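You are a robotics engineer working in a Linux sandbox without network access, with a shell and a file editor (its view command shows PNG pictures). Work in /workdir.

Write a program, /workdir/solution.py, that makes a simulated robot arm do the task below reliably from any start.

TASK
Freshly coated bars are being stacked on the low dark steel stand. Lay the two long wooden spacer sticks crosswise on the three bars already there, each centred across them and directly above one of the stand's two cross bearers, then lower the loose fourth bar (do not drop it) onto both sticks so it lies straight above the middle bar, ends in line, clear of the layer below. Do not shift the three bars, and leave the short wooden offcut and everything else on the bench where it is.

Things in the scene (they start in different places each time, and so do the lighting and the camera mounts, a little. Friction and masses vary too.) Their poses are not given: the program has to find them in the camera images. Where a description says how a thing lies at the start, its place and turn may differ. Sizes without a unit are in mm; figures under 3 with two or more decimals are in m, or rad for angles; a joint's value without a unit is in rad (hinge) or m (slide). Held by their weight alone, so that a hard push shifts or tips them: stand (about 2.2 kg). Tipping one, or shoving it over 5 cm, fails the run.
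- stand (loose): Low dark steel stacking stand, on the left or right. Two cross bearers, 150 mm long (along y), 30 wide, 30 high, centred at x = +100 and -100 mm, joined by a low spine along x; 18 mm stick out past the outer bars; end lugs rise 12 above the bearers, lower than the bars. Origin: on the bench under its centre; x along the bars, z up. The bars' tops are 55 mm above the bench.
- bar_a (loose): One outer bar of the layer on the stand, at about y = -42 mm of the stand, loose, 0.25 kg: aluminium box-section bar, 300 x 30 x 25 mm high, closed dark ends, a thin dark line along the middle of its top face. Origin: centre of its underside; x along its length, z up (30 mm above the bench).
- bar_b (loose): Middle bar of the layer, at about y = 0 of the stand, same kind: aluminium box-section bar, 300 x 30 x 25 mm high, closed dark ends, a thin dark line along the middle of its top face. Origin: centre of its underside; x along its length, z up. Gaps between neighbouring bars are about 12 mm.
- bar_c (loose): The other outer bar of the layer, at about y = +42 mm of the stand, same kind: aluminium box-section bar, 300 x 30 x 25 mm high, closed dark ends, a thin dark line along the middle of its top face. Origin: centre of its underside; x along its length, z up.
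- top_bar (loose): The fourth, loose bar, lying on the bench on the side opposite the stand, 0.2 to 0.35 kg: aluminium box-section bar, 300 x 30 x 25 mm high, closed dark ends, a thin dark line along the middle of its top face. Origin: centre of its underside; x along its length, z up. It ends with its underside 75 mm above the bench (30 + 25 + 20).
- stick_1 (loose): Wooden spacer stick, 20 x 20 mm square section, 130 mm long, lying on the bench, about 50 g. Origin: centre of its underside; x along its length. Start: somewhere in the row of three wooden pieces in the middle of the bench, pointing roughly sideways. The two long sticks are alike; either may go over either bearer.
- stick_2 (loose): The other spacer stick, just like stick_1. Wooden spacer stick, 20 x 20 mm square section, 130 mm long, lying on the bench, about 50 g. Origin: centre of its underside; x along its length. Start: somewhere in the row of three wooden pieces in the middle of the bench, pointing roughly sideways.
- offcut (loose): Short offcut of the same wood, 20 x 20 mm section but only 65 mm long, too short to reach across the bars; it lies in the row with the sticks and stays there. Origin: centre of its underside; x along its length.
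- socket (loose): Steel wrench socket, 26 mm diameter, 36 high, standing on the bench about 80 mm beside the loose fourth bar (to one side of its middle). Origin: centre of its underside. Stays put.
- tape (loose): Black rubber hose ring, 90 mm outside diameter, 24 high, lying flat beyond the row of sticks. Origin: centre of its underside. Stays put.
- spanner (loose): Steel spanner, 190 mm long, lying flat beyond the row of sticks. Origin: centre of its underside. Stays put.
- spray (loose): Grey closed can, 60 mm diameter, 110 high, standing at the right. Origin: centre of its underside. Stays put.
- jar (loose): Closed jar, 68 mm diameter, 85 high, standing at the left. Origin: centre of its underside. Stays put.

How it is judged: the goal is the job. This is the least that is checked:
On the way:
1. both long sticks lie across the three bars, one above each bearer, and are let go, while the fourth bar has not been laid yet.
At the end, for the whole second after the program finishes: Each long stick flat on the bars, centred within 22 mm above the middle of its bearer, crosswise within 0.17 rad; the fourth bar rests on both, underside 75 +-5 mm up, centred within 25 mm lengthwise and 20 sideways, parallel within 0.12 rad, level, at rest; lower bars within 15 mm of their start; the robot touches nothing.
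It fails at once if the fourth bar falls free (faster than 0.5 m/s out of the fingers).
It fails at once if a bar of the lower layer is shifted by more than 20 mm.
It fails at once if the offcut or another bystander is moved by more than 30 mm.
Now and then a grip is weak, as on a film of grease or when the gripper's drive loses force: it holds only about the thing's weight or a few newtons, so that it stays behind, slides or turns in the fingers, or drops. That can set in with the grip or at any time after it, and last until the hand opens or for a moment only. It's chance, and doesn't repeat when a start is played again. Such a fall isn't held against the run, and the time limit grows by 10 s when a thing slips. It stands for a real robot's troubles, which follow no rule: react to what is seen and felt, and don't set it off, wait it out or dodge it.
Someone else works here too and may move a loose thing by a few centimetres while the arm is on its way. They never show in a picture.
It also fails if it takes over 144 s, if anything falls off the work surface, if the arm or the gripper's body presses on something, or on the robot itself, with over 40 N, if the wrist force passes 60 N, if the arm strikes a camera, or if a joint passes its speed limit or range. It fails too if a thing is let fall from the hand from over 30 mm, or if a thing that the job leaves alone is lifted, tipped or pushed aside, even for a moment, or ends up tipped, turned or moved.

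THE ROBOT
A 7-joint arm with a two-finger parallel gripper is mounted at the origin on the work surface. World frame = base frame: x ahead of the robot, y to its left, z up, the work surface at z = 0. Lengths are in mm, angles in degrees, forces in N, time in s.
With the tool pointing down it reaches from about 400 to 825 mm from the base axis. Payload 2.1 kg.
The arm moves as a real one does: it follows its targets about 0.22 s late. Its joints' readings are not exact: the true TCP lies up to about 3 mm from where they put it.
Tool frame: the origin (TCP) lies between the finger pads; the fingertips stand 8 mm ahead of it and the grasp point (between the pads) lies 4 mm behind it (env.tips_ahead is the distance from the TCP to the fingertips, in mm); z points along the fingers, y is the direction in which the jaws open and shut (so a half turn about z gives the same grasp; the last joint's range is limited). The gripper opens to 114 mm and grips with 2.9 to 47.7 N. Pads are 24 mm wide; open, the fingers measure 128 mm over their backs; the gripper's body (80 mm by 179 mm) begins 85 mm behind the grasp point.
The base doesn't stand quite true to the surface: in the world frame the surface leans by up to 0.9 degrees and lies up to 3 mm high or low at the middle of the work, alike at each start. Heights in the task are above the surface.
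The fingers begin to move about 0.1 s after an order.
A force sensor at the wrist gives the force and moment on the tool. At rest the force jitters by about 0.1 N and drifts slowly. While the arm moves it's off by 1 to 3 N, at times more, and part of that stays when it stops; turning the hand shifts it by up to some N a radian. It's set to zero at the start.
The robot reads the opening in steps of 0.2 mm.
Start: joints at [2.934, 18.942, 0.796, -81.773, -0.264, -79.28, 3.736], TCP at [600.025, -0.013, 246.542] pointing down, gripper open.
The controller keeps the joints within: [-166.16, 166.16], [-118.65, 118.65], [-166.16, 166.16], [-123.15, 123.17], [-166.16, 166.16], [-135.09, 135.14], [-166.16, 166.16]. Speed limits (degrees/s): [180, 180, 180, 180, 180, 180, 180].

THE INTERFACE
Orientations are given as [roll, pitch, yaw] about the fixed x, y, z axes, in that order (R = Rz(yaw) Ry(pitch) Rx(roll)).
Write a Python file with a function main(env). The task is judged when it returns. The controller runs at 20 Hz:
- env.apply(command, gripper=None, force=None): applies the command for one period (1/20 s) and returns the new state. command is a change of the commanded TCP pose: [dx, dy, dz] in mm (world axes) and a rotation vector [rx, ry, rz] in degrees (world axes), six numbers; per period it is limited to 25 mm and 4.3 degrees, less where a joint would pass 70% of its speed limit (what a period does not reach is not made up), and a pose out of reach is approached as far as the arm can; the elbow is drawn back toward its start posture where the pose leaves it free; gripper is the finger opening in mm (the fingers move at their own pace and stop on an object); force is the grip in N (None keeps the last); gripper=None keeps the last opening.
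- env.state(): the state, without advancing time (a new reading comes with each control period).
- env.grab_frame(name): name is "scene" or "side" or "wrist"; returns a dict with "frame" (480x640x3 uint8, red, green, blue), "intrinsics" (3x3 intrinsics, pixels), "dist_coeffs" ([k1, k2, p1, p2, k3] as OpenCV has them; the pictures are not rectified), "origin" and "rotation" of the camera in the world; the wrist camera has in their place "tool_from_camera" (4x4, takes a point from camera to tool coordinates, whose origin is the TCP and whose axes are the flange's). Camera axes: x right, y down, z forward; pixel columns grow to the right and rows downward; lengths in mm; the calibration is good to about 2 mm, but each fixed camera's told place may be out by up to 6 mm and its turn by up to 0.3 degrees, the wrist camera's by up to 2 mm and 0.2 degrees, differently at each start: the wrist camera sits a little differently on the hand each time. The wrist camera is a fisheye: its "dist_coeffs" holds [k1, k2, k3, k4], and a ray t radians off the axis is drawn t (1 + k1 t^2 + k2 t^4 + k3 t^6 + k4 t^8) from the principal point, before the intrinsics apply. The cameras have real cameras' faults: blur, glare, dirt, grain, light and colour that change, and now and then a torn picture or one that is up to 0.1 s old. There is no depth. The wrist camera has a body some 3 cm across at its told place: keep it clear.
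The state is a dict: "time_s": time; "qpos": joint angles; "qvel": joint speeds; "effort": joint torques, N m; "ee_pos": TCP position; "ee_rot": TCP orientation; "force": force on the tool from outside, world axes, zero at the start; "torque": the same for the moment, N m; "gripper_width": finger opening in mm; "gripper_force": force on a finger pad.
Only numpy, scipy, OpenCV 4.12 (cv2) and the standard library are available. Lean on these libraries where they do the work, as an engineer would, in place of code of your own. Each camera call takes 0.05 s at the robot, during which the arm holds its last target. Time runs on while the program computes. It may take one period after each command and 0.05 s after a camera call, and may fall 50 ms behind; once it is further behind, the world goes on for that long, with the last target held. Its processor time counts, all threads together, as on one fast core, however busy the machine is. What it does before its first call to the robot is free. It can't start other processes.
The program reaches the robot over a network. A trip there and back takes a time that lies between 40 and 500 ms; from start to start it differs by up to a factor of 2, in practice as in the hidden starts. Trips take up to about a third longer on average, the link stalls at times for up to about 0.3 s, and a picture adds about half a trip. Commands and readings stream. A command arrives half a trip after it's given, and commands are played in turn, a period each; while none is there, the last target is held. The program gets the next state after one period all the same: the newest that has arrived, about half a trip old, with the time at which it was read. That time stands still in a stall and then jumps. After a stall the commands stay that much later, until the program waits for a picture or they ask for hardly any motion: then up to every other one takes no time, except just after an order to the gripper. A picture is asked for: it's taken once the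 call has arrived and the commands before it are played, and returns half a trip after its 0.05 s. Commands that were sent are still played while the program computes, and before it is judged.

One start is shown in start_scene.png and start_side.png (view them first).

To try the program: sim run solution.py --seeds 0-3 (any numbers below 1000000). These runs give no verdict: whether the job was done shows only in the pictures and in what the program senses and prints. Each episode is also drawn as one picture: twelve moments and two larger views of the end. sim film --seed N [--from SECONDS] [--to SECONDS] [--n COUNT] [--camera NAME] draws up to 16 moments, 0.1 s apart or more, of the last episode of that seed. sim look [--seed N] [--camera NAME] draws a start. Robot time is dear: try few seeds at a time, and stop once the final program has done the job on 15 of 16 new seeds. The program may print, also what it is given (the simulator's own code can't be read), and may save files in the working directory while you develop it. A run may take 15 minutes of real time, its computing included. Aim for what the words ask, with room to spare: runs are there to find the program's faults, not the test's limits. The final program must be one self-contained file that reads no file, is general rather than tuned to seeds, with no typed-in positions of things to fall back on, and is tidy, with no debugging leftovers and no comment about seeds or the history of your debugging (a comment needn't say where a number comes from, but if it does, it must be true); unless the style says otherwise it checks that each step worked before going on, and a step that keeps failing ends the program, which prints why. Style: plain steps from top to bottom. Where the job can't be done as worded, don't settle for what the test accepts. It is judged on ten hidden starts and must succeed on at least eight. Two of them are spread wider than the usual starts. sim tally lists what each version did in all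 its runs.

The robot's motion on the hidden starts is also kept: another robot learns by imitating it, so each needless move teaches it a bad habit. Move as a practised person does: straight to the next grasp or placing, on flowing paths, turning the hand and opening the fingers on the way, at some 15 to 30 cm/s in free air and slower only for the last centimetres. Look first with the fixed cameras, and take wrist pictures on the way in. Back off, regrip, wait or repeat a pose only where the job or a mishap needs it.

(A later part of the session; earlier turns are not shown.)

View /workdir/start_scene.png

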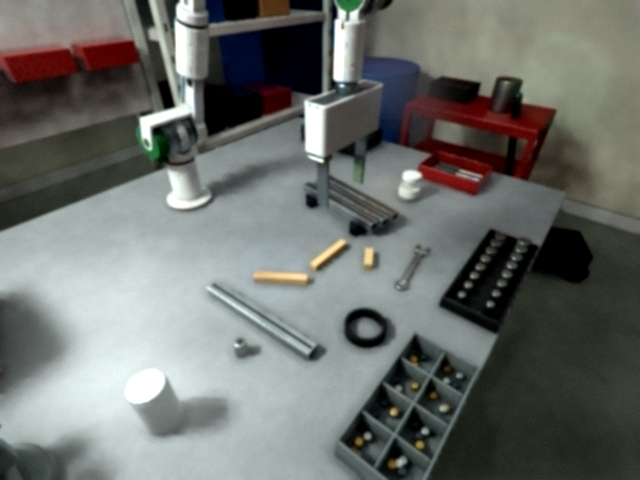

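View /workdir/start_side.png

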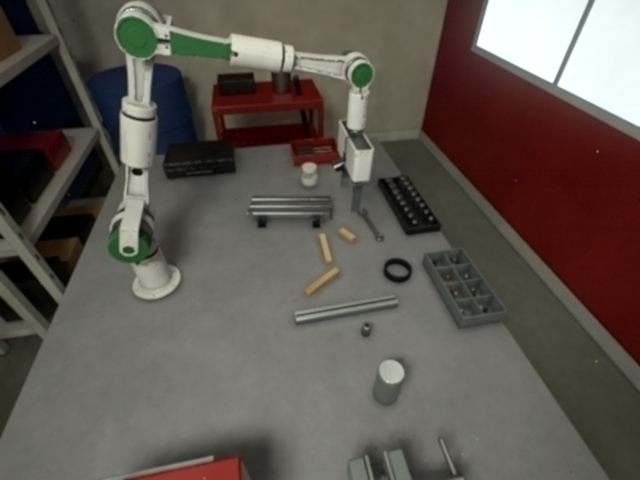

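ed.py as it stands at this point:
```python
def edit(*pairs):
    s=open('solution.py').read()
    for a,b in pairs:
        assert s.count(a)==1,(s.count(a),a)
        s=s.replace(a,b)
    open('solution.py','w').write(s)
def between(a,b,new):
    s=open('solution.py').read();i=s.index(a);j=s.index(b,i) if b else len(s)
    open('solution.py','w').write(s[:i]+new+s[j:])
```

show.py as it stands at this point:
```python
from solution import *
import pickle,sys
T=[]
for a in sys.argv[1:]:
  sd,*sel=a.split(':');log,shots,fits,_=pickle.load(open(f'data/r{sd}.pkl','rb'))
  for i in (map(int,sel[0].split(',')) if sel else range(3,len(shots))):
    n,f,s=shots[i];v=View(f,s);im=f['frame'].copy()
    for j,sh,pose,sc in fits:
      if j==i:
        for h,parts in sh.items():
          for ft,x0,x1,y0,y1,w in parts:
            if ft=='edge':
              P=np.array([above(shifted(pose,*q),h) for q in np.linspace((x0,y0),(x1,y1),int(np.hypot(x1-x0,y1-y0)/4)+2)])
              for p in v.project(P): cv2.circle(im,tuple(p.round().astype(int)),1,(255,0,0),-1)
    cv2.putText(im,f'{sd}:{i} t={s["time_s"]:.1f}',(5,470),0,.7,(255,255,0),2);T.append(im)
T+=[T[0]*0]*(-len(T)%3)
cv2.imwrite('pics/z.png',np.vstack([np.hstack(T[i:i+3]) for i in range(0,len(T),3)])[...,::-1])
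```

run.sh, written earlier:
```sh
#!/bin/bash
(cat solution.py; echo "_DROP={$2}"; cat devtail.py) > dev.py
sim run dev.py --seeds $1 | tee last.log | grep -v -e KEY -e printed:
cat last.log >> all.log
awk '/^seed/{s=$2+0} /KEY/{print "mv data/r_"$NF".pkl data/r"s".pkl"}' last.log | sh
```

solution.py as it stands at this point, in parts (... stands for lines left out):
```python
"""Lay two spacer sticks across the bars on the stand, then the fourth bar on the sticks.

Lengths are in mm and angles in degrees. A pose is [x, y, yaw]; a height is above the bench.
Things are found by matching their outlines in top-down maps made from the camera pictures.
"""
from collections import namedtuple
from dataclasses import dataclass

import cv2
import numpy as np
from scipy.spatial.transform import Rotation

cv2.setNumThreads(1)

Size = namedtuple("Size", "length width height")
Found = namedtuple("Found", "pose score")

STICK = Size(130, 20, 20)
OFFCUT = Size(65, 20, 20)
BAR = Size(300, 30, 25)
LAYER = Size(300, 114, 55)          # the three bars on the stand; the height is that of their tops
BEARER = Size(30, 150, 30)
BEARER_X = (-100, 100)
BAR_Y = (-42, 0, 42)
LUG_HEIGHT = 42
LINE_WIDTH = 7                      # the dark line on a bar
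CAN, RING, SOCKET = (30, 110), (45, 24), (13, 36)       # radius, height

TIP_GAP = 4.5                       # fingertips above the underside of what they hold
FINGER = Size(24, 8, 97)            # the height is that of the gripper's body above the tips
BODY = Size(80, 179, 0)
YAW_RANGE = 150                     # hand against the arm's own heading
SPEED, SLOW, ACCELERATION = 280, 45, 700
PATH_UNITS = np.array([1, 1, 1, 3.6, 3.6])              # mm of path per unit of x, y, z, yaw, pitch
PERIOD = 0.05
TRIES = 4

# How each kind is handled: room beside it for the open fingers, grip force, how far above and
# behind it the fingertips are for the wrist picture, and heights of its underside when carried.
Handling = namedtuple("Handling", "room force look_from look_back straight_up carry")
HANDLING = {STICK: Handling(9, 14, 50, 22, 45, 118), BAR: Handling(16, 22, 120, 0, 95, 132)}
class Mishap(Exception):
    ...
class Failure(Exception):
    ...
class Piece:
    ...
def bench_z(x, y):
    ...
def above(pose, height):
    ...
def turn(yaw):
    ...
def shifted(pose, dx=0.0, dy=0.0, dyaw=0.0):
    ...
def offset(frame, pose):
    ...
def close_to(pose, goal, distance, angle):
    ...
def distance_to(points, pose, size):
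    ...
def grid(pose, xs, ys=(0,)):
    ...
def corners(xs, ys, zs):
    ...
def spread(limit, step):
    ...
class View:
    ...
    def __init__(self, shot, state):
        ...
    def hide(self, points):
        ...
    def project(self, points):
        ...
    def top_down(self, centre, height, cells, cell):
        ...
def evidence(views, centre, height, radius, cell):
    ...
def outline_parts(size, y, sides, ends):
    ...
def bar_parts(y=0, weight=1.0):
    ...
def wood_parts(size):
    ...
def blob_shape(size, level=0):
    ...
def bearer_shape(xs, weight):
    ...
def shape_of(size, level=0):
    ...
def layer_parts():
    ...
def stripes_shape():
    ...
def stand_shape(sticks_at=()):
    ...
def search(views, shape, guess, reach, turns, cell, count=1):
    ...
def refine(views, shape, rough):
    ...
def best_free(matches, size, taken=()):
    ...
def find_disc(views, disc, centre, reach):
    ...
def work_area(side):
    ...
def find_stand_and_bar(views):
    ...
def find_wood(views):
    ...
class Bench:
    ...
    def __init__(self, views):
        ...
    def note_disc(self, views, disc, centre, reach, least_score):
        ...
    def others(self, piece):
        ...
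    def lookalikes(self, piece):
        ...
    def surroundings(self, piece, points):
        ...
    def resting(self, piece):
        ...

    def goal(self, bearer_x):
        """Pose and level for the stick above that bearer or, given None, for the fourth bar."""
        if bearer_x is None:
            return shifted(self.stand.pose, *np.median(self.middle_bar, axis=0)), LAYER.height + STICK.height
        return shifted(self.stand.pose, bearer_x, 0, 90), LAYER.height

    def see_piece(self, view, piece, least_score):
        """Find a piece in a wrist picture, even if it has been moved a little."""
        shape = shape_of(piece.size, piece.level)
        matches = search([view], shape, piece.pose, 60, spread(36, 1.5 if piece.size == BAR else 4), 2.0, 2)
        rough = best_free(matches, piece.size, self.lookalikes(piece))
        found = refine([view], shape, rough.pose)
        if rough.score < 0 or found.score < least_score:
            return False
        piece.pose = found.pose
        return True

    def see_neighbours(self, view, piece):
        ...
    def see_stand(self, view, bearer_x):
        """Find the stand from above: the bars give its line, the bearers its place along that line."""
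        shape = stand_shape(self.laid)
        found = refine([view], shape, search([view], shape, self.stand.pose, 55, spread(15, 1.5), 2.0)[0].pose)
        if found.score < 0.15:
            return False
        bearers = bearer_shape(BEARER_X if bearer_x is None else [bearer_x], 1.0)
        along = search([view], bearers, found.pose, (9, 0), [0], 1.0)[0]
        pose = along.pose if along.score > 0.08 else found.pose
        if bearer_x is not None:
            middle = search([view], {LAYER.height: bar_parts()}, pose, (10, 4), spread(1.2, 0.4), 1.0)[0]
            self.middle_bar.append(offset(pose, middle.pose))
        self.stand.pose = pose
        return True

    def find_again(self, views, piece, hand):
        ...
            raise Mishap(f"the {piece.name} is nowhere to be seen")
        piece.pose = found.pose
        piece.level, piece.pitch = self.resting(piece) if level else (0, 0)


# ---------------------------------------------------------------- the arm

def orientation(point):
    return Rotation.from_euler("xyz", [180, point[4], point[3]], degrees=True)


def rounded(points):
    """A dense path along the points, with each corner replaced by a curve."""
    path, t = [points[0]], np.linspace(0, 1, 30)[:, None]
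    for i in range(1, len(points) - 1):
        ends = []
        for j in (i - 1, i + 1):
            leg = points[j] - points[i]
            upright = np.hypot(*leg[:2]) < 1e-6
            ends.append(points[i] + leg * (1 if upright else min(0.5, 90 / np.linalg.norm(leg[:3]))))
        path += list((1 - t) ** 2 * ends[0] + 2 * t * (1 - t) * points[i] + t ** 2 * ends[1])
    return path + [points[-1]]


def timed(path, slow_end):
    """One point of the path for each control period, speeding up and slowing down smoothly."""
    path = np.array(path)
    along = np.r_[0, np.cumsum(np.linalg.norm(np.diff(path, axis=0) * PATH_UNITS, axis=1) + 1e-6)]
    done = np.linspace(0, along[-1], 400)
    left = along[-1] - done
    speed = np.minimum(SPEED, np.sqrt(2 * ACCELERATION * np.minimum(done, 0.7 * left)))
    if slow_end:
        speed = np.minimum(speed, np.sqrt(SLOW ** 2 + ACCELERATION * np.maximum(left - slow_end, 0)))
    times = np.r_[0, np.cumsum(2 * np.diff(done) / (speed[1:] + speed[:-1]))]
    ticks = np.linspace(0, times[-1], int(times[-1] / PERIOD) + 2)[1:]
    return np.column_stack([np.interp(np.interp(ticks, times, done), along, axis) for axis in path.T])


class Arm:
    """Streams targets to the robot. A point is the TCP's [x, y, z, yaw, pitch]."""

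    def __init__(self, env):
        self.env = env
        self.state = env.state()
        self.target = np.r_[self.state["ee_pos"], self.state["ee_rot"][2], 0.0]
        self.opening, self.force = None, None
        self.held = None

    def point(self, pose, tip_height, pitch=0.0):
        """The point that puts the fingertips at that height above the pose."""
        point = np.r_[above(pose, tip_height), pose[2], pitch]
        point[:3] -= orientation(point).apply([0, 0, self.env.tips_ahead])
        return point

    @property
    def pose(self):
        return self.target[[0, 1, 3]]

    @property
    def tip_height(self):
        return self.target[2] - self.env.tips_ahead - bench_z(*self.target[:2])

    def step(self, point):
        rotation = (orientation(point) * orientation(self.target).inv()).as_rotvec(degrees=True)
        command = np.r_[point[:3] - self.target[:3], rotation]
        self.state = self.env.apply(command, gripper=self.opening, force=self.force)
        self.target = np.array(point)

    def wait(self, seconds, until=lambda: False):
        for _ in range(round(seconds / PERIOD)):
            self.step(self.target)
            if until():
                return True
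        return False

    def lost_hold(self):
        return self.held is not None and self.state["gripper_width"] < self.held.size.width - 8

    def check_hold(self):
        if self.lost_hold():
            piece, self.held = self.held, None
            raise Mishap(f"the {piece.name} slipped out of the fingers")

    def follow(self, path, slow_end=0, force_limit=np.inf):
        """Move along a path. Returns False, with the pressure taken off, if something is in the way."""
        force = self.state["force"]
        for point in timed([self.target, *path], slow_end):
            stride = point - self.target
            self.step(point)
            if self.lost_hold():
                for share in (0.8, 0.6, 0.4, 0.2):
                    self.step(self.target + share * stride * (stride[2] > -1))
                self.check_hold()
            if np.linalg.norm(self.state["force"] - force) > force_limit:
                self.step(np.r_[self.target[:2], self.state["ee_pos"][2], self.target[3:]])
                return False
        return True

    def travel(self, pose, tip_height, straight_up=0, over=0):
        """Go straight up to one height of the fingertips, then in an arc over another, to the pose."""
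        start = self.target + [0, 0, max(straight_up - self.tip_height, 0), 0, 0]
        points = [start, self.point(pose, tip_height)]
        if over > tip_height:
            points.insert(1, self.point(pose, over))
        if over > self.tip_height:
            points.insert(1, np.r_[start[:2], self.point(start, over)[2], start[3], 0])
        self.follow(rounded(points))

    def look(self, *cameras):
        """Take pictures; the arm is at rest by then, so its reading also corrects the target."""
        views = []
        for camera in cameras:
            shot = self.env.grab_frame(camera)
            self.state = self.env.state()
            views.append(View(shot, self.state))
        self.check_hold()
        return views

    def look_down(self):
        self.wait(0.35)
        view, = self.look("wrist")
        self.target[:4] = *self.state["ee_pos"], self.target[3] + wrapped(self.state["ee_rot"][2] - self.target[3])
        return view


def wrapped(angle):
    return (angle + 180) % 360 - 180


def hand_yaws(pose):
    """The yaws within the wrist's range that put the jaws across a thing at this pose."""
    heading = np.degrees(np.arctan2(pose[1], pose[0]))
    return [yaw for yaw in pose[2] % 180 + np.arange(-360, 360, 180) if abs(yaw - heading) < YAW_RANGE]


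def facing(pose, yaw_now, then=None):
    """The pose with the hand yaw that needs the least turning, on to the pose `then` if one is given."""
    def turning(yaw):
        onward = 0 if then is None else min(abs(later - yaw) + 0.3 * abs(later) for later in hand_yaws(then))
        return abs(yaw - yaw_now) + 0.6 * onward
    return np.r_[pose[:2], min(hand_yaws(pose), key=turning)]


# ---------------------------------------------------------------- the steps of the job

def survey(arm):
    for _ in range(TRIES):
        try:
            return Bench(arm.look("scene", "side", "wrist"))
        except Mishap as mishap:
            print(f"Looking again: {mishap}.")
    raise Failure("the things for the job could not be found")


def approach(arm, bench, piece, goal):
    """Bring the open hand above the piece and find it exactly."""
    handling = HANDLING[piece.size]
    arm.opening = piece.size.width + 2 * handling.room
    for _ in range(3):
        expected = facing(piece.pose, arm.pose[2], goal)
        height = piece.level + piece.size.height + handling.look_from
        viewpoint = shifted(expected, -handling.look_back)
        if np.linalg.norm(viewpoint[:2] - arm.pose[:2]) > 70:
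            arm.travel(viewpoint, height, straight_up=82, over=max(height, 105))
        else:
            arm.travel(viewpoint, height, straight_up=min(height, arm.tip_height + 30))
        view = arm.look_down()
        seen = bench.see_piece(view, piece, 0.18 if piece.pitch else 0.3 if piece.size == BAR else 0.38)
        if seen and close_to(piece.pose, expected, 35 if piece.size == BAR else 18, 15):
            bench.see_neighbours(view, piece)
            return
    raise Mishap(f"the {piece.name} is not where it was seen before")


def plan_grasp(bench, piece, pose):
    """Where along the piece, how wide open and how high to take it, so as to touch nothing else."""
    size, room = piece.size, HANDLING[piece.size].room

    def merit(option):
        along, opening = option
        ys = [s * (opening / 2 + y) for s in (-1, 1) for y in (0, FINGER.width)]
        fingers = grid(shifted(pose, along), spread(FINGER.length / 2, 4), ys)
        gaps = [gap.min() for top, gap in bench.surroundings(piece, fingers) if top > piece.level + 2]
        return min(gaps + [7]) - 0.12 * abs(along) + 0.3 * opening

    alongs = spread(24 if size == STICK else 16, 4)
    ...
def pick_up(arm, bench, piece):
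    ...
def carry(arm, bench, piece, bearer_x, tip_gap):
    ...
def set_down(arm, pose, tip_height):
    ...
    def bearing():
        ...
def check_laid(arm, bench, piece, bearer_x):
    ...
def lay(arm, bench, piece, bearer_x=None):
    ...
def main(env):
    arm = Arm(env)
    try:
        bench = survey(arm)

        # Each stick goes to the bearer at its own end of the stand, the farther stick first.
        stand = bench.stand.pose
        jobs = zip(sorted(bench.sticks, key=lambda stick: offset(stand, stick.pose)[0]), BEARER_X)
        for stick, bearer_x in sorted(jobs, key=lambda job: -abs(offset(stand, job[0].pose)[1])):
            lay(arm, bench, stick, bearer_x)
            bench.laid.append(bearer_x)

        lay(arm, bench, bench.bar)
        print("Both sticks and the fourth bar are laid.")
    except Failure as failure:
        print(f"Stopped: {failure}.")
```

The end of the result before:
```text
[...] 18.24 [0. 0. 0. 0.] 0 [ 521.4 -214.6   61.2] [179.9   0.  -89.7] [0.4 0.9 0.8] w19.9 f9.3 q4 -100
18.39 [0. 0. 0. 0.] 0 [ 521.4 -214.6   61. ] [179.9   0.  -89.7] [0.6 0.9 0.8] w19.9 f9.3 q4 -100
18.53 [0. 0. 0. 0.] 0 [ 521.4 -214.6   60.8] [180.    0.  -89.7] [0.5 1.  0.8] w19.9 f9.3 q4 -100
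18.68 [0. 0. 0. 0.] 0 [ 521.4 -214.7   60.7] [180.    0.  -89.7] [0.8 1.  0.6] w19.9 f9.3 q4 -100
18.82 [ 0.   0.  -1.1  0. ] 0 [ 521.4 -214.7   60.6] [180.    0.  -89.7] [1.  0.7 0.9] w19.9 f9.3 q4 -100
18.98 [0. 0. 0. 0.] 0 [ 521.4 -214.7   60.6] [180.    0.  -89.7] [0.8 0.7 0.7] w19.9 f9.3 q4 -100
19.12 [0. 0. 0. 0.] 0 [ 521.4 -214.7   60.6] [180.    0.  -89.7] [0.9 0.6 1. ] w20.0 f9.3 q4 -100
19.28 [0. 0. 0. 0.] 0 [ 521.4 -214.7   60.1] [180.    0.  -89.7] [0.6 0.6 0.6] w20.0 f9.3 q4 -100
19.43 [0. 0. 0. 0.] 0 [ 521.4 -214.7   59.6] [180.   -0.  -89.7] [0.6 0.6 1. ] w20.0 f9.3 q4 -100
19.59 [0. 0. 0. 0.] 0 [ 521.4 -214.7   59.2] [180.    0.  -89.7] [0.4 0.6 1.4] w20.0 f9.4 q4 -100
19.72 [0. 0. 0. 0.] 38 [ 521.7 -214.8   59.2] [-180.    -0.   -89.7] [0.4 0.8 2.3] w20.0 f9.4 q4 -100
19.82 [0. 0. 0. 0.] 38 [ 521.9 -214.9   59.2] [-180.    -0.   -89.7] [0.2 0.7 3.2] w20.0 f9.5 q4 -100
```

```bash
cd /workdir; python3 - <<'E'
from ed import *
edit(("YAW_RANGE = 150                     # hand against the arm's own heading\n",
"""YAW_RANGE = 140                     # hand against the arm's own heading
START = (600.025, -0.013, 246.542)  # the controller's target at the start
SHOULDER, HAND_LENGTH = (0, 0, 214), 332
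WRIST_REACH = (462, 885)            # shoulder to wrist, with the elbow clear of its limits
"""),
('Found = namedtuple("Found", "pose score")\n','Found = namedtuple("Found", "pose score")\nPosture = namedtuple("Posture", "pick_yaw lay_yaw lean")\n'),
('''        if rough.score < 0 or found.score < least_score:
            return False
''','''        if rough.score < 0 or found.score < 0.2:
            return False
        if piece.size == STICK:
            short = search([view], shape_of(OFFCUT, piece.level), found.pose, (40, 2), [0], 1.0)[0]
            if short.score > found.score + 0.22:
                return False
'''),
("def see_piece(self, view, piece, least_score):","def see_piece(self, view, piece):"),
('''        if found.score < 0.15:
            return False
''','''        if self.middle_bar:
            unmoved = refine([view], shape, self.stand.pose)
            found = found if found.score > unmoved.score + 0.025 else unmoved
        if found.score < (0.07 if bearer_x is None else 0.15):
            return False
'''))
between("def orientation(","def rounded",'''def orientation(point):
    """The hand's orientation at a point. Close to the base it also rolls outward a little."""
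    upright = Rotation.from_euler("xyz", [180, point[4], point[3]], degrees=True)
    wrist = point[:3] - upright.apply([0, 0, HAND_LENGTH]) - SHOULDER
    roll = np.clip(np.degrees((WRIST_REACH[0] - np.linalg.norm(wrist)) / HAND_LENGTH), 0, 4)
    outward = upright.apply([0, 1, 0])[:2] @ wrist[:2] / np.hypot(*wrist[:2])
    return upright * Rotation.from_euler("x", roll * outward, degrees=True)


def overreach(point):
    """By how much the wrist is too far from the shoulder (positive) or too near to it (negative)."""
    reach = np.linalg.norm(point[:3] - orientation(point).apply([0, 0, HAND_LENGTH]) - SHOULDER)
    return reach - np.clip(reach, *WRIST_REACH)


def way_round_base(start, end):
    """A waypoint farther out, if the straight way would fold the arm too tightly."""
    line = np.linspace(start, end, 9)
    cramped = [-overreach(point) for point in line]
    middle = line[4]
    if max(cramped) < max(cramped[0], cramped[-1], 0) + 5:
        return []
    return [np.r_[middle[:2] * (1 + 1.7 * max(cramped) / np.hypot(*middle[:2])), middle[2:]]]


''')
edit(("    if slow_end:\n","    speed = np.minimum(speed, np.sqrt(SLOW ** 2 + 2 * ACCELERATION * np.maximum(done - 5, 0)))\n    if slow_end:\n"))
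between("class Arm:","# ---------------------------------------------------------------- the steps",'''class Arm:
    """Streams targets to the robot. A point is the TCP's [x, y, z, yaw, pitch]."""

    def __init__(self, env):
        self.env = env
        self.state = env.state()
        self.target = np.r_[START, 0.0, 0.0]
        self.lean = 0.0             # pitch of the hand on a level piece
        self.opening, self.force = None, None
        self.held = None

    def point(self, pose, tip_height, pitch=0.0):
        """The point that puts the fingertips at that height above the pose."""
        point = np.r_[above(pose, tip_height), pose[2], pitch + self.lean]
        point[:3] -= orientation(point).apply([0, 0, self.env.tips_ahead])
        return point

    @property
    def tips(self):
        return self.target[:3] + orientation(self.target).apply([0, 0, self.env.tips_ahead])

    @property
    def pose(self):
        return np.r_[self.tips[:2], self.target[3]]

    @property
    def tip_height(self):
        x, y, z = self.tips
        return z - bench_z(x, y)

    def step(self, point):
        rotation = (orientation(point) * orientation(self.target).inv()).as_rotvec(degrees=True)
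        command = np.r_[point[:3] - self.target[:3], rotation]
        self.state = self.env.apply(command, gripper=self.opening, force=self.force)
        self.target = np.array(point)

    def wait(self, seconds, until=lambda: False):
        for _ in range(round(seconds / PERIOD)):
            self.step(self.target)
            if until():
                return True
        return False

    def open_for(self, piece):
        self.held, self.opening = None, piece.size.width + 2 * HANDLING[piece.size].room

    def firm_grip(self):
        return self.state["gripper_force"] > 0.85 * self.force

    def lost_hold(self):
        return self.held is not None and self.state["gripper_width"] < self.held.size.width - 8

    def check_hold(self):
        if self.lost_hold():
            raise Mishap(f"the {self.held.name} slipped out of the fingers")

    def follow(self, path, until=lambda: False):
        """Move along a path in free air. Returns False if `until` cut the move short."""
        points = timed([self.target, *path], 0)
        for i, point in enumerate(points):
            self.step(point)
            if self.lost_hold() or until():
                for braking in i + np.cumsum((0.8, 0.6, 0.4, 0.2)):
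                    self.step(np.array([np.interp(braking, range(len(points)), axis) for axis in points.T]))
                self.check_hold()
                return False
        return True

    def descend(self, pose, tip_height, straight, force_limit, pitch=0.0):
        """Curve in, go `straight` down and end slowly. Returns False, easing off, if pushed back."""
        path = rounded([self.target] + [self.point(pose, tip_height + straight + z, pitch) for z in (16, 0)])
        force = self.state["force"]
        for point in timed(path + [self.point(pose, tip_height, pitch)], 14):
            self.step(point)
            self.check_hold()
            if np.linalg.norm(self.state["force"] - force) > force_limit:
                self.follow([np.r_[self.target[:2], self.state["ee_pos"][2], self.target[3:]]])
                return False
        return True

    def travel(self, pose, tip_height, straight_up=0, over=0, until=lambda: False):
        """Go straight up to one height of the fingertips, then in an arc over another, to the pose."""
        leaving = [self.target + [0, 0, max(straight_up - self.tip_height, 0), 0, 0]]
        arriving = [self.point(pose, tip_height)]
        if over > max(self.tip_height, straight_up):
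            leaving.append(self.target + [0, 0, over - self.tip_height, 0, 0])
            if self.held is not None:
                leaving[-1][4] = self.lean
        if over > tip_height:
            arriving.insert(0, arriving[0] + [0, 0, over - tip_height, 0, 0])
        return self.follow(rounded(leaving + way_round_base(leaving[-1], arriving[0]) + arriving), until)

    def look(self, *cameras):
        views = []
        for camera in cameras:
            shot = self.env.grab_frame(camera)
            self.state = self.env.state()
            views.append(View(shot, self.state))
        self.check_hold()
        return views

    def look_down(self):
        """Let the arm catch up and take a wrist picture. If it fell short, go on from where it is."""
        self.wait(0.3)
        view, = self.look("wrist")
        if np.linalg.norm(self.state["ee_pos"] - self.target[:3]) > 5:
            self.wait(0.3)
            view, = self.look("wrist")
            _, pitch, yaw = self.state["ee_rot"]
            self.target = np.r_[self.state["ee_pos"], yaw + 360 * round((self.target[3] - yaw) / 360), pitch]
        return view


def facing(pose, yaw):
    """The pose, turned by as many half turns as bring it nearest to that yaw."""
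    return np.r_[pose[:2], pose[2] + 180 * round((yaw - pose[2]) / 180)]


def hand_yaws(pose):
    """The yaws within the wrist's range that put the jaws across a thing at this pose."""
    heading = np.degrees(np.arctan2(pose[1], pose[0]))
    return [yaw for yaw in pose[2] % 180 + np.arange(-360, 360, 180) if abs(yaw - heading) < YAW_RANGE]


def choose_posture(arm, piece, goal, level):
    """How to hold the piece so that both places are in reach, with little turning and leaning."""
    leans = spread(24, 4)

    def strains(pose, height):
        return {(yaw, lean): max(abs(overreach(np.r_[above(pose, z), yaw, lean])) for z in (height + 12, 140))
                for yaw in hand_yaws(pose) for lean in leans}

    def cost(posture):
        pick_yaw, lay_yaw, lean = posture
        turning = abs(pick_yaw - arm.target[3]) + 0.6 * abs(lay_yaw - pick_yaw) + 0.2 * abs(lay_yaw)
        return turning + 4 * abs(lean) + 0.5 * (picking[pick_yaw, lean] ** 2 + laying[lay_yaw, lean] ** 2)

    picking, laying = strains(piece.pose, piece.level), strains(goal, level)
    return min(map(Posture._make, product(hand_yaws(piece.pose), hand_yaws(goal), leans)), key=cost)


''')
edit(("from dataclasses import dataclass\n","from dataclasses import dataclass\nfrom itertools import product\n"))
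between("def approach(","def main(",'''def approach(arm, bench, piece, posture):
    """Bring the open hand above the piece and find it exactly."""
    handling = HANDLING[piece.size]
    height = piece.level + piece.size.height + handling.look_from
    arm.open_for(piece)
    arm.lean = posture.lean
    for _ in range(3):
        expected = facing(piece.pose, posture.pick_yaw)
        viewpoint = shifted(expected, handling.look_from * np.tan(np.radians(arm.lean)) - handling.look_back)
        if np.linalg.norm(viewpoint[:2] - arm.pose[:2]) > 70:
            arm.travel(viewpoint, height, straight_up=82, over=max(height, 105))
        else:
            arm.travel(viewpoint, height, straight_up=min(height, arm.tip_height + 30))
        view = arm.look_down()
        if bench.see_piece(view, piece) and close_to(piece.pose, expected, 45 if piece.size == BAR else 18, 15):
            bench.see_neighbours(view, piece)
            return
    raise Mishap(f"the {piece.name} is not where it was seen before")


def plan_grasp(bench, piece, pose, lean):
    """Where along the piece, how wide open and how high to take it, so as to touch nothing else."""
    size, room = piece.size, HANDLING[piece.size].room

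    def merit(option):
        along, opening = option
        ys = [s * (opening / 2 + y) for s in (-1, 1) for y in (0, FINGER.width)]
        fingers = grid(shifted(pose, along), spread(FINGER.length / 2, 4), ys)
        gaps = [gap.min() for top, gap in bench.surroundings(piece, fingers) if top > piece.level + 2]
        return min(gaps + [8]) - 0.12 * abs(along) + 0.3 * opening

    alongs = spread(32 if size == STICK else 16, 4)
    along, opening = max(product(alongs, size.width + 2 * np.linspace(5, room, 3)), key=merit)

    # The gripper's body has to stay above the can if that stands close by.
    cos, sin = turn(lean)[:, 0]
    tip_gap = TIP_GAP + abs(sin) * FINGER.length / 2
    body = shifted(pose, along + FINGER.height * sin)
    if CAN in bench.discs and distance_to(bench.discs[CAN], body, BODY) < CAN[0] + 12:
        body_height = piece.level + FINGER.height * cos - abs(sin) * BODY.length / 2
        tip_gap = np.clip(CAN[1] + 2 - body_height, tip_gap, size.height - 5)
    return along, opening, tip_gap


def close_fingers(arm, piece):
    arm.wait(0.1)
    arm.opening, arm.force = 0, HANDLING[piece.size].force
    arm.wait(1.4, until=arm.firm_grip)
    width = arm.state["gripper_width"]
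    if not piece.size.width - 7 < width < piece.size.width + 9:
        raise Mishap(f"the fingers closed to {width:.0f} mm, which is not the {piece.name}")
    arm.held = piece


def pick_and_carry(arm, bench, piece, goal):
    """Take the piece and bring it above the goal. Returns where along it and how high it is held.

    If the grip is felt to be weak before the piece has left its spot, it is put back and taken anew.
    """
    handling = HANDLING[piece.size]
    pose = facing(piece.pose, arm.pose[2])
    pitch = piece.pitch * np.cos(np.radians(pose[2] - piece.pose[2]))
    along, opening, tip_gap = plan_grasp(bench, piece, pose, arm.lean)
    pose, height = shifted(pose, along), piece.level - along * np.tan(np.radians(pitch)) + tip_gap
    arm.opening = opening
    if not arm.descend(pose, height, piece.size.height + 10, 12, pitch):
        raise Mishap(f"the fingers met something on the way to the {piece.name}")

    grasp = arm.target
    clear, carried = max(handling.straight_up, piece.level + 25) + tip_gap, handling.carry + tip_gap

    def weak_at_lift():
        return not arm.firm_grip() and np.linalg.norm(arm.target[:2] - grasp[:2]) < 1

    for _ in range(TRIES):
        close_fingers(arm, piece)
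        if arm.firm_grip() and arm.travel(shifted(goal, along), carried, clear, carried, until=weak_at_lift):
            return along, tip_gap
        print(f"At {arm.state['time_s']:.1f} s: the grip on the {piece.name} is weak.")
        arm.follow([np.r_[grasp[:2], arm.target[2], grasp[3:]], grasp])
        arm.wait(0.2)
        arm.check_hold()
        arm.held, arm.opening = None, opening
        arm.wait(1.4, until=lambda: arm.state["gripper_width"] > opening - 4)
    raise Failure(f"the gripper cannot hold the {piece.name}")


def aim(arm, bench, piece, bearer_x, along, tip_gap):
    """Look at the stand past the held piece. Returns the hand's pose for laying the piece."""
    size = piece.size
    for _ in range(TRIES):
        view = arm.look_down()
        level = arm.tip_height - tip_gap
        held = shifted(arm.pose, -along)
        found = search([view], shape_of(size, level), held, (30 if size == STICK else 0, 4), [0], 1.0)[0]
        held = found.pose if found.score > 0.25 else held
        for x in spread(size.length / 2 - 5, 10):
            section = grid(held, (x - 9, x + 9), (-size.width / 2 - 2, size.width / 2 + 2))
            view.hide(np.array([above(spot, level + z) for spot in section for z in (0, size.height)]))
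        if bench.see_stand(view, bearer_x):
            return shifted(facing(bench.goal(bearer_x)[0], arm.pose[2]), *offset(held, arm.pose))
    raise Failure("the stand cannot be made out from above")


def set_down(arm, pose, tip_height):
    """Lower the held piece until it is felt to bear on something, then let go."""
    piece, hanging = arm.held, arm.state["force"][2]
    least = 1.5 if piece.size == BAR else 0.6

    def support():
        return arm.state["force"][2] - hanging

    touched = not arm.descend(pose, tip_height - 1.2, 20, 15)
    for _ in range(4):
        if touched or arm.wait(0.9, until=lambda: support() > least + 1.4) or support() > least:
            arm.open_for(piece)
            return
        arm.follow([arm.target - [0, 0, 2, 0, 0]])
    raise Failure(f"nothing bears the {piece.name} where it should lie")


def check_laid(arm, bench, piece, bearer_x):
    """See that the piece, let go, lies where it should. The bar only shows whole from higher up."""
    goal, piece.level = bench.goal(bearer_x)
    piece.pose, piece.pitch = goal, 0
    if piece.size == BAR:
        arm.wait(0.2)
        arm.lean = 0
        arm.travel(arm.pose, piece.level + BAR.height + HANDLING[BAR].look_from)
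    for _ in range(2):
        view = arm.look_down()
        if bench.see_piece(view, piece) and close_to(piece.pose, goal, 10, 4):
            return view
    raise Mishap(f"the {piece.name} does not lie in its place")


def lay(arm, bench, piece, bearer_x=None):
    """Lay a stick above a bearer, or the bar on the sticks, and return a picture of the result."""
    for attempt in range(TRIES):
        try:
            if attempt:
                bench.find_again(arm.look("scene", "side", "wrist"), piece, arm.pose)
            goal, level = bench.goal(bearer_x)
            posture = choose_posture(arm, piece, goal, level)
            approach(arm, bench, piece, posture)
            along, tip_gap = pick_and_carry(arm, bench, piece, facing(goal, posture.lay_yaw))
            hand = aim(arm, bench, piece, bearer_x, along, tip_gap)
            set_down(arm, hand, level + tip_gap)
            return check_laid(arm, bench, piece, bearer_x)
        except Mishap as mishap:
            print(f"At {arm.state['time_s']:.1f} s: {mishap}.")
            arm.open_for(piece)
            arm.wait(0.3)
            arm.travel(arm.pose, max(arm.tip_height, 160), straight_up=120)
    raise Failure(f"the {piece.name} could not be laid in {TRIES} tries")


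''')
edit(('''        for stick, bearer_x in sorted(jobs, key=lambda job: -abs(offset(stand, job[0].pose)[1])):
''','''        jobs = sorted(jobs, key=lambda job: -abs(offset(stand, job[0].pose)[1]))
        for stick, bearer_x in jobs:
'''),('''        lay(arm, bench, bench.bar)
''','''        view = lay(arm, bench, bench.bar)

        for stick, bearer_x in jobs:
            if not (bench.see_piece(view, stick) and close_to(stick.pose, bench.goal(bearer_x)[0], 15, 6)):
                raise Failure("the bar is laid, but a stick is no longer seen above its bearer")
'''))
E
python3 -c "
from solution import *
for p in ([410,0,10,90,0],[410,0,10,-90,0],[410,0,10,0,0]): print(overreach(np.array(p,float)))"
./run.sh 29; ./run.sh 19-20; python3 show.py 29 19
```

View /workdir/pics/z.png

```text
-10.552919579596903
-10.55291957959679
-32.48399331340397
seed 29: ran (39.63 s, 1.35 s of it while the program computed)
  peaks (forces smoothed over 0.04 s; joint_speed as a share of its limit): {'wrist_N': 9.63, 'joint_speed': 0.46}
      t5.0 pic3 h20 [599.1  -7.5 -38. ] 0.70;  t10.6 pic4 h55 [380.9 211.2  -4.9] 0.39;  t13.3 pic5 h75 [281.1 216.7  85.9] 0.47;
    LAID stick [-3.  -0.   0.8] stand [380.9 211.2  -4.9] mid [4. 0. 0.]
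      t16.7 pic6 h20 [674.6  86.   -6.4] 0.72;  t22.0 pic7 h55 [380.5 206.2  -4.9] 0.38;  t22.1 pic7 h55 [382.6 207.1  -4.1] 0.27;  t24.8 pic8 h75 [480.4 201.7  85.5] 0.52;
    LAID stick [4.  0.  0.4] stand [380.5 206.2  -4.9] mid [4.  0.  0.4]
      t28.0 pic9 h25 [ 406.6 -165.    61.9] 0.56;  t34.1 pic10 h55 [382.7 208.   -4.9] 0.19;  t34.2 pic10 h55 [382.7 208.   -4.9] 0.19;  t38.1 pic11 h100 [387.6 207.6  -4.7] 0.61;
    LAID bar [ 1. -0.  0.] stand [382.7 208.   -4.9] mid [4.  0.  0.4]
    Traceback (most recent call last):
      File "/workdir/dev.py", line 873, in main
        try: _main(e)
             ~~~~~^^^
      File "/workdir/dev.py", line 844, in main
        if not (bench.see_piece(view, stick) and close_to(stick.pose, bench.goal(bearer_x)[0], 15, 6)):
                ~~~~~~~~~~~~~~~^^^^^^^^^^^^^
      File "/workdir/dev.py", line 405, in see_piece
        matches = search([view], shape, piece.pose, 60, spread(36, 1.5 if piece.size == BAR else 4), 2.0, 2)
      File "/workdir/dev.py", line 261, in search
        maps = {height: evidence(views, guess, height, np.hypot(hx, hy) * cell, cell) for height in shape}
                        ~~~~~~~~^^^^^^^^^^^^^^^^^^^^^^^^^^^^^^^^^^^^^^^^^^^^^^^^^^^^^
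      File "/workdir/dev.py", line 177, in evidence
        light, wood, seen = view.top_down(centre, height, cells, cell)
                            ^^^^^^^^^^^^^
    AttributeError: 'NoneType' object has no attribute 'top_down'
    
seed 29 drawn, picture: /workdir/pics/film_38_29.png
1 run
seed 19: ran (39.37 s, 1.31 s of it while the program computed)
  peaks (forces smoothed over 0.04 s; joint_speed as a share of its limit): {'wrist_N': 10.99, 'joint_speed': 0.37}
      t5.0 pic3 h20 [653.7 -70.5  61.2] 0.69;  t9.7 pic4 h55 [ 390.9 -222.9  -10. ] 0.48;  t12.5 pic5 h75 [ 488.3 -241.1   79.6] 0.48;
    LAID stick [-1.   1.  -0.4] stand [ 390.9 -222.9  -10. ] mid [0. 0. 0.]
      t14.8 pic6 h20 [ 558.3 -104.3  -73.2] 0.74;  t20.0 pic7 h55 [ 386.6 -224.2  -10.4] 0.43;  t20.1 pic7 h55 [ 387.6 -224.3  -10.4] 0.43;  t22.7 pic8 h75 [ 288.1 -207.1   79.2] 0.48;
    LAID stick [-1.   1.  -0.4] stand [ 387.6 -224.3  -10.4] mid [2. 0. 0.]
      t26.8 pic9 h25 [496.5 405.8  80.9] 0.64;  t33.8 pic10 h55 [ 393.3 -221.3  -10. ] 0.21;  t33.8 pic10 h55 [ 393.1 -222.2  -10. ] 0.21;  t37.8 pic11 h100 [ 395.2 -221.6  -10.4] 0.62;
    LAID bar [ 1.   1.  -0.4] stand [ 393.1 -222.2  -10. ] mid [2. 0. 0.]
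    Traceback (most recent call last):
      File "/workdir/dev.py", line 873, in main
        try: _main(e)
             ~~~~~^^^
      File "/workdir/dev.py", line 844, in main
        if not (bench.see_piece(view, stick) and close_to(stick.pose, bench.goal(bearer_x)[0], 15, 6)):
                ~~~~~~~~~~~~~~~^^^^^^^^^^^^^
      File "/workdir/dev.py", line 405, in see_piece
        matches = search([view], shape, piece.pose, 60, spread(36, 1.5 if piece.size == BAR else 4), 2.0, 2)
      File "/workdir/dev.py", line 261, in search
        maps = {height: evidence(views, guess, height, np.hypot(hx, hy) * cell, cell) for height in shape}
                        ~~~~~~~~^^^^^^^^^^^^^^^^^^^^^^^^^^^^^^^^^^^^^^^^^^^^^^^^^^^^^
      File "/workdir/dev.py", line 177, in evidence
        light, wood, seen = view.top_down(centre, height, cells, cell)
                            ^^^^^^^^^^^^^
    AttributeError: 'NoneType' object has no attribute 'top_down'
    
seed 20: ran (46.68 s, 1.29 s of it while the program computed)
  peaks (forces smoothed over 0.04 s; joint_speed as a share of its limit): {'wrist_N': 10.48, 'joint_speed': 0.37}; upsets: ['stick_1 was moved 26 mm at 4.1 s']
      t6.0 pic3 h20 [420.2 100.9  80.4] 0.73;  t11.9 pic4 h55 [ 543.  -331.4    1. ] 0.39;  t14.9 pic5 h75 [ 444.  -335.2   91. ] 0.50;
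    LAID stick [-2. -1.  0.] stand [ 543.  -331.4    1. ] mid [-3. -1.  0.]
      t18.1 pic6 h20 [459.7  20.4  47.6] 0.51;  t19.8 pic7 h20 [459.   19.6  47.6] 0.70;  t25.5 pic8 h55 [ 540.  -331.5    1. ] 0.41;  t25.6 pic8 h55 [ 540.  -331.5    1. ] 0.41;  t28.6 pic9 h75 [ 639.  -332.8   91. ] 0.51;
    LAID stick [-3.  1.  0.] stand [ 540.  -331.5    1. ] mid [ 0. -1.  0.]
      t33.4 pic10 h25 [455.9 378.3 -23.1] 0.63;  t40.8 pic11 h55 [ 544.  -331.4    1. ] 0.20;  t40.8 pic11 h55 [ 544.  -331.4    1. ] 0.20;  t45.1 pic12 h100 [ 546.5 -332.4    1. ] 0.73;
    LAID bar [4. 0. 0.] stand [ 544.  -331.4    1. ] mid [ 0. -1.  0.]
    Traceback (most recent call last):
      File "/workdir/dev.py", line 873, in main
        try: _main(e)
             ~~~~~^^^
      File "/workdir/dev.py", line 844, in main
        if not (bench.see_piece(view, stick) and close_to(stick.pose, bench.goal(bearer_x)[0], 15, 6)):
                ~~~~~~~~~~~~~~~^^^^^^^^^^^^^
      File "/workdir/dev.py", line 405, in see_piece
        matches = search([view], shape, piece.pose, 60, spread(36, 1.5 if piece.size == BAR else 4), 2.0, 2)
      File "/workdir/dev.py", line 261, in search
        maps = {height: evidence(views, guess, height, np.hypot(hx, hy) * cell, cell) for height in shape}
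                        ~~~~~~~~^^^^^^^^^^^^^^^^^^^^^^^^^^^^^^^^^^^^^^^^^^^^^^^^^^^^^
      File "/workdir/dev.py", line 177, in evidence
        light, wood, seen = view.top_down(centre, height, cells, cell)
                            ^^^^^^^^^^^^^
    AttributeError: 'NoneType' object has no attribute 'top_down'
    
seed 19 drawn, picture: /workdir/pics/film_40_19.png
seed 20 drawn, picture: /workdir/pics/film_40_20.png
2 run
```

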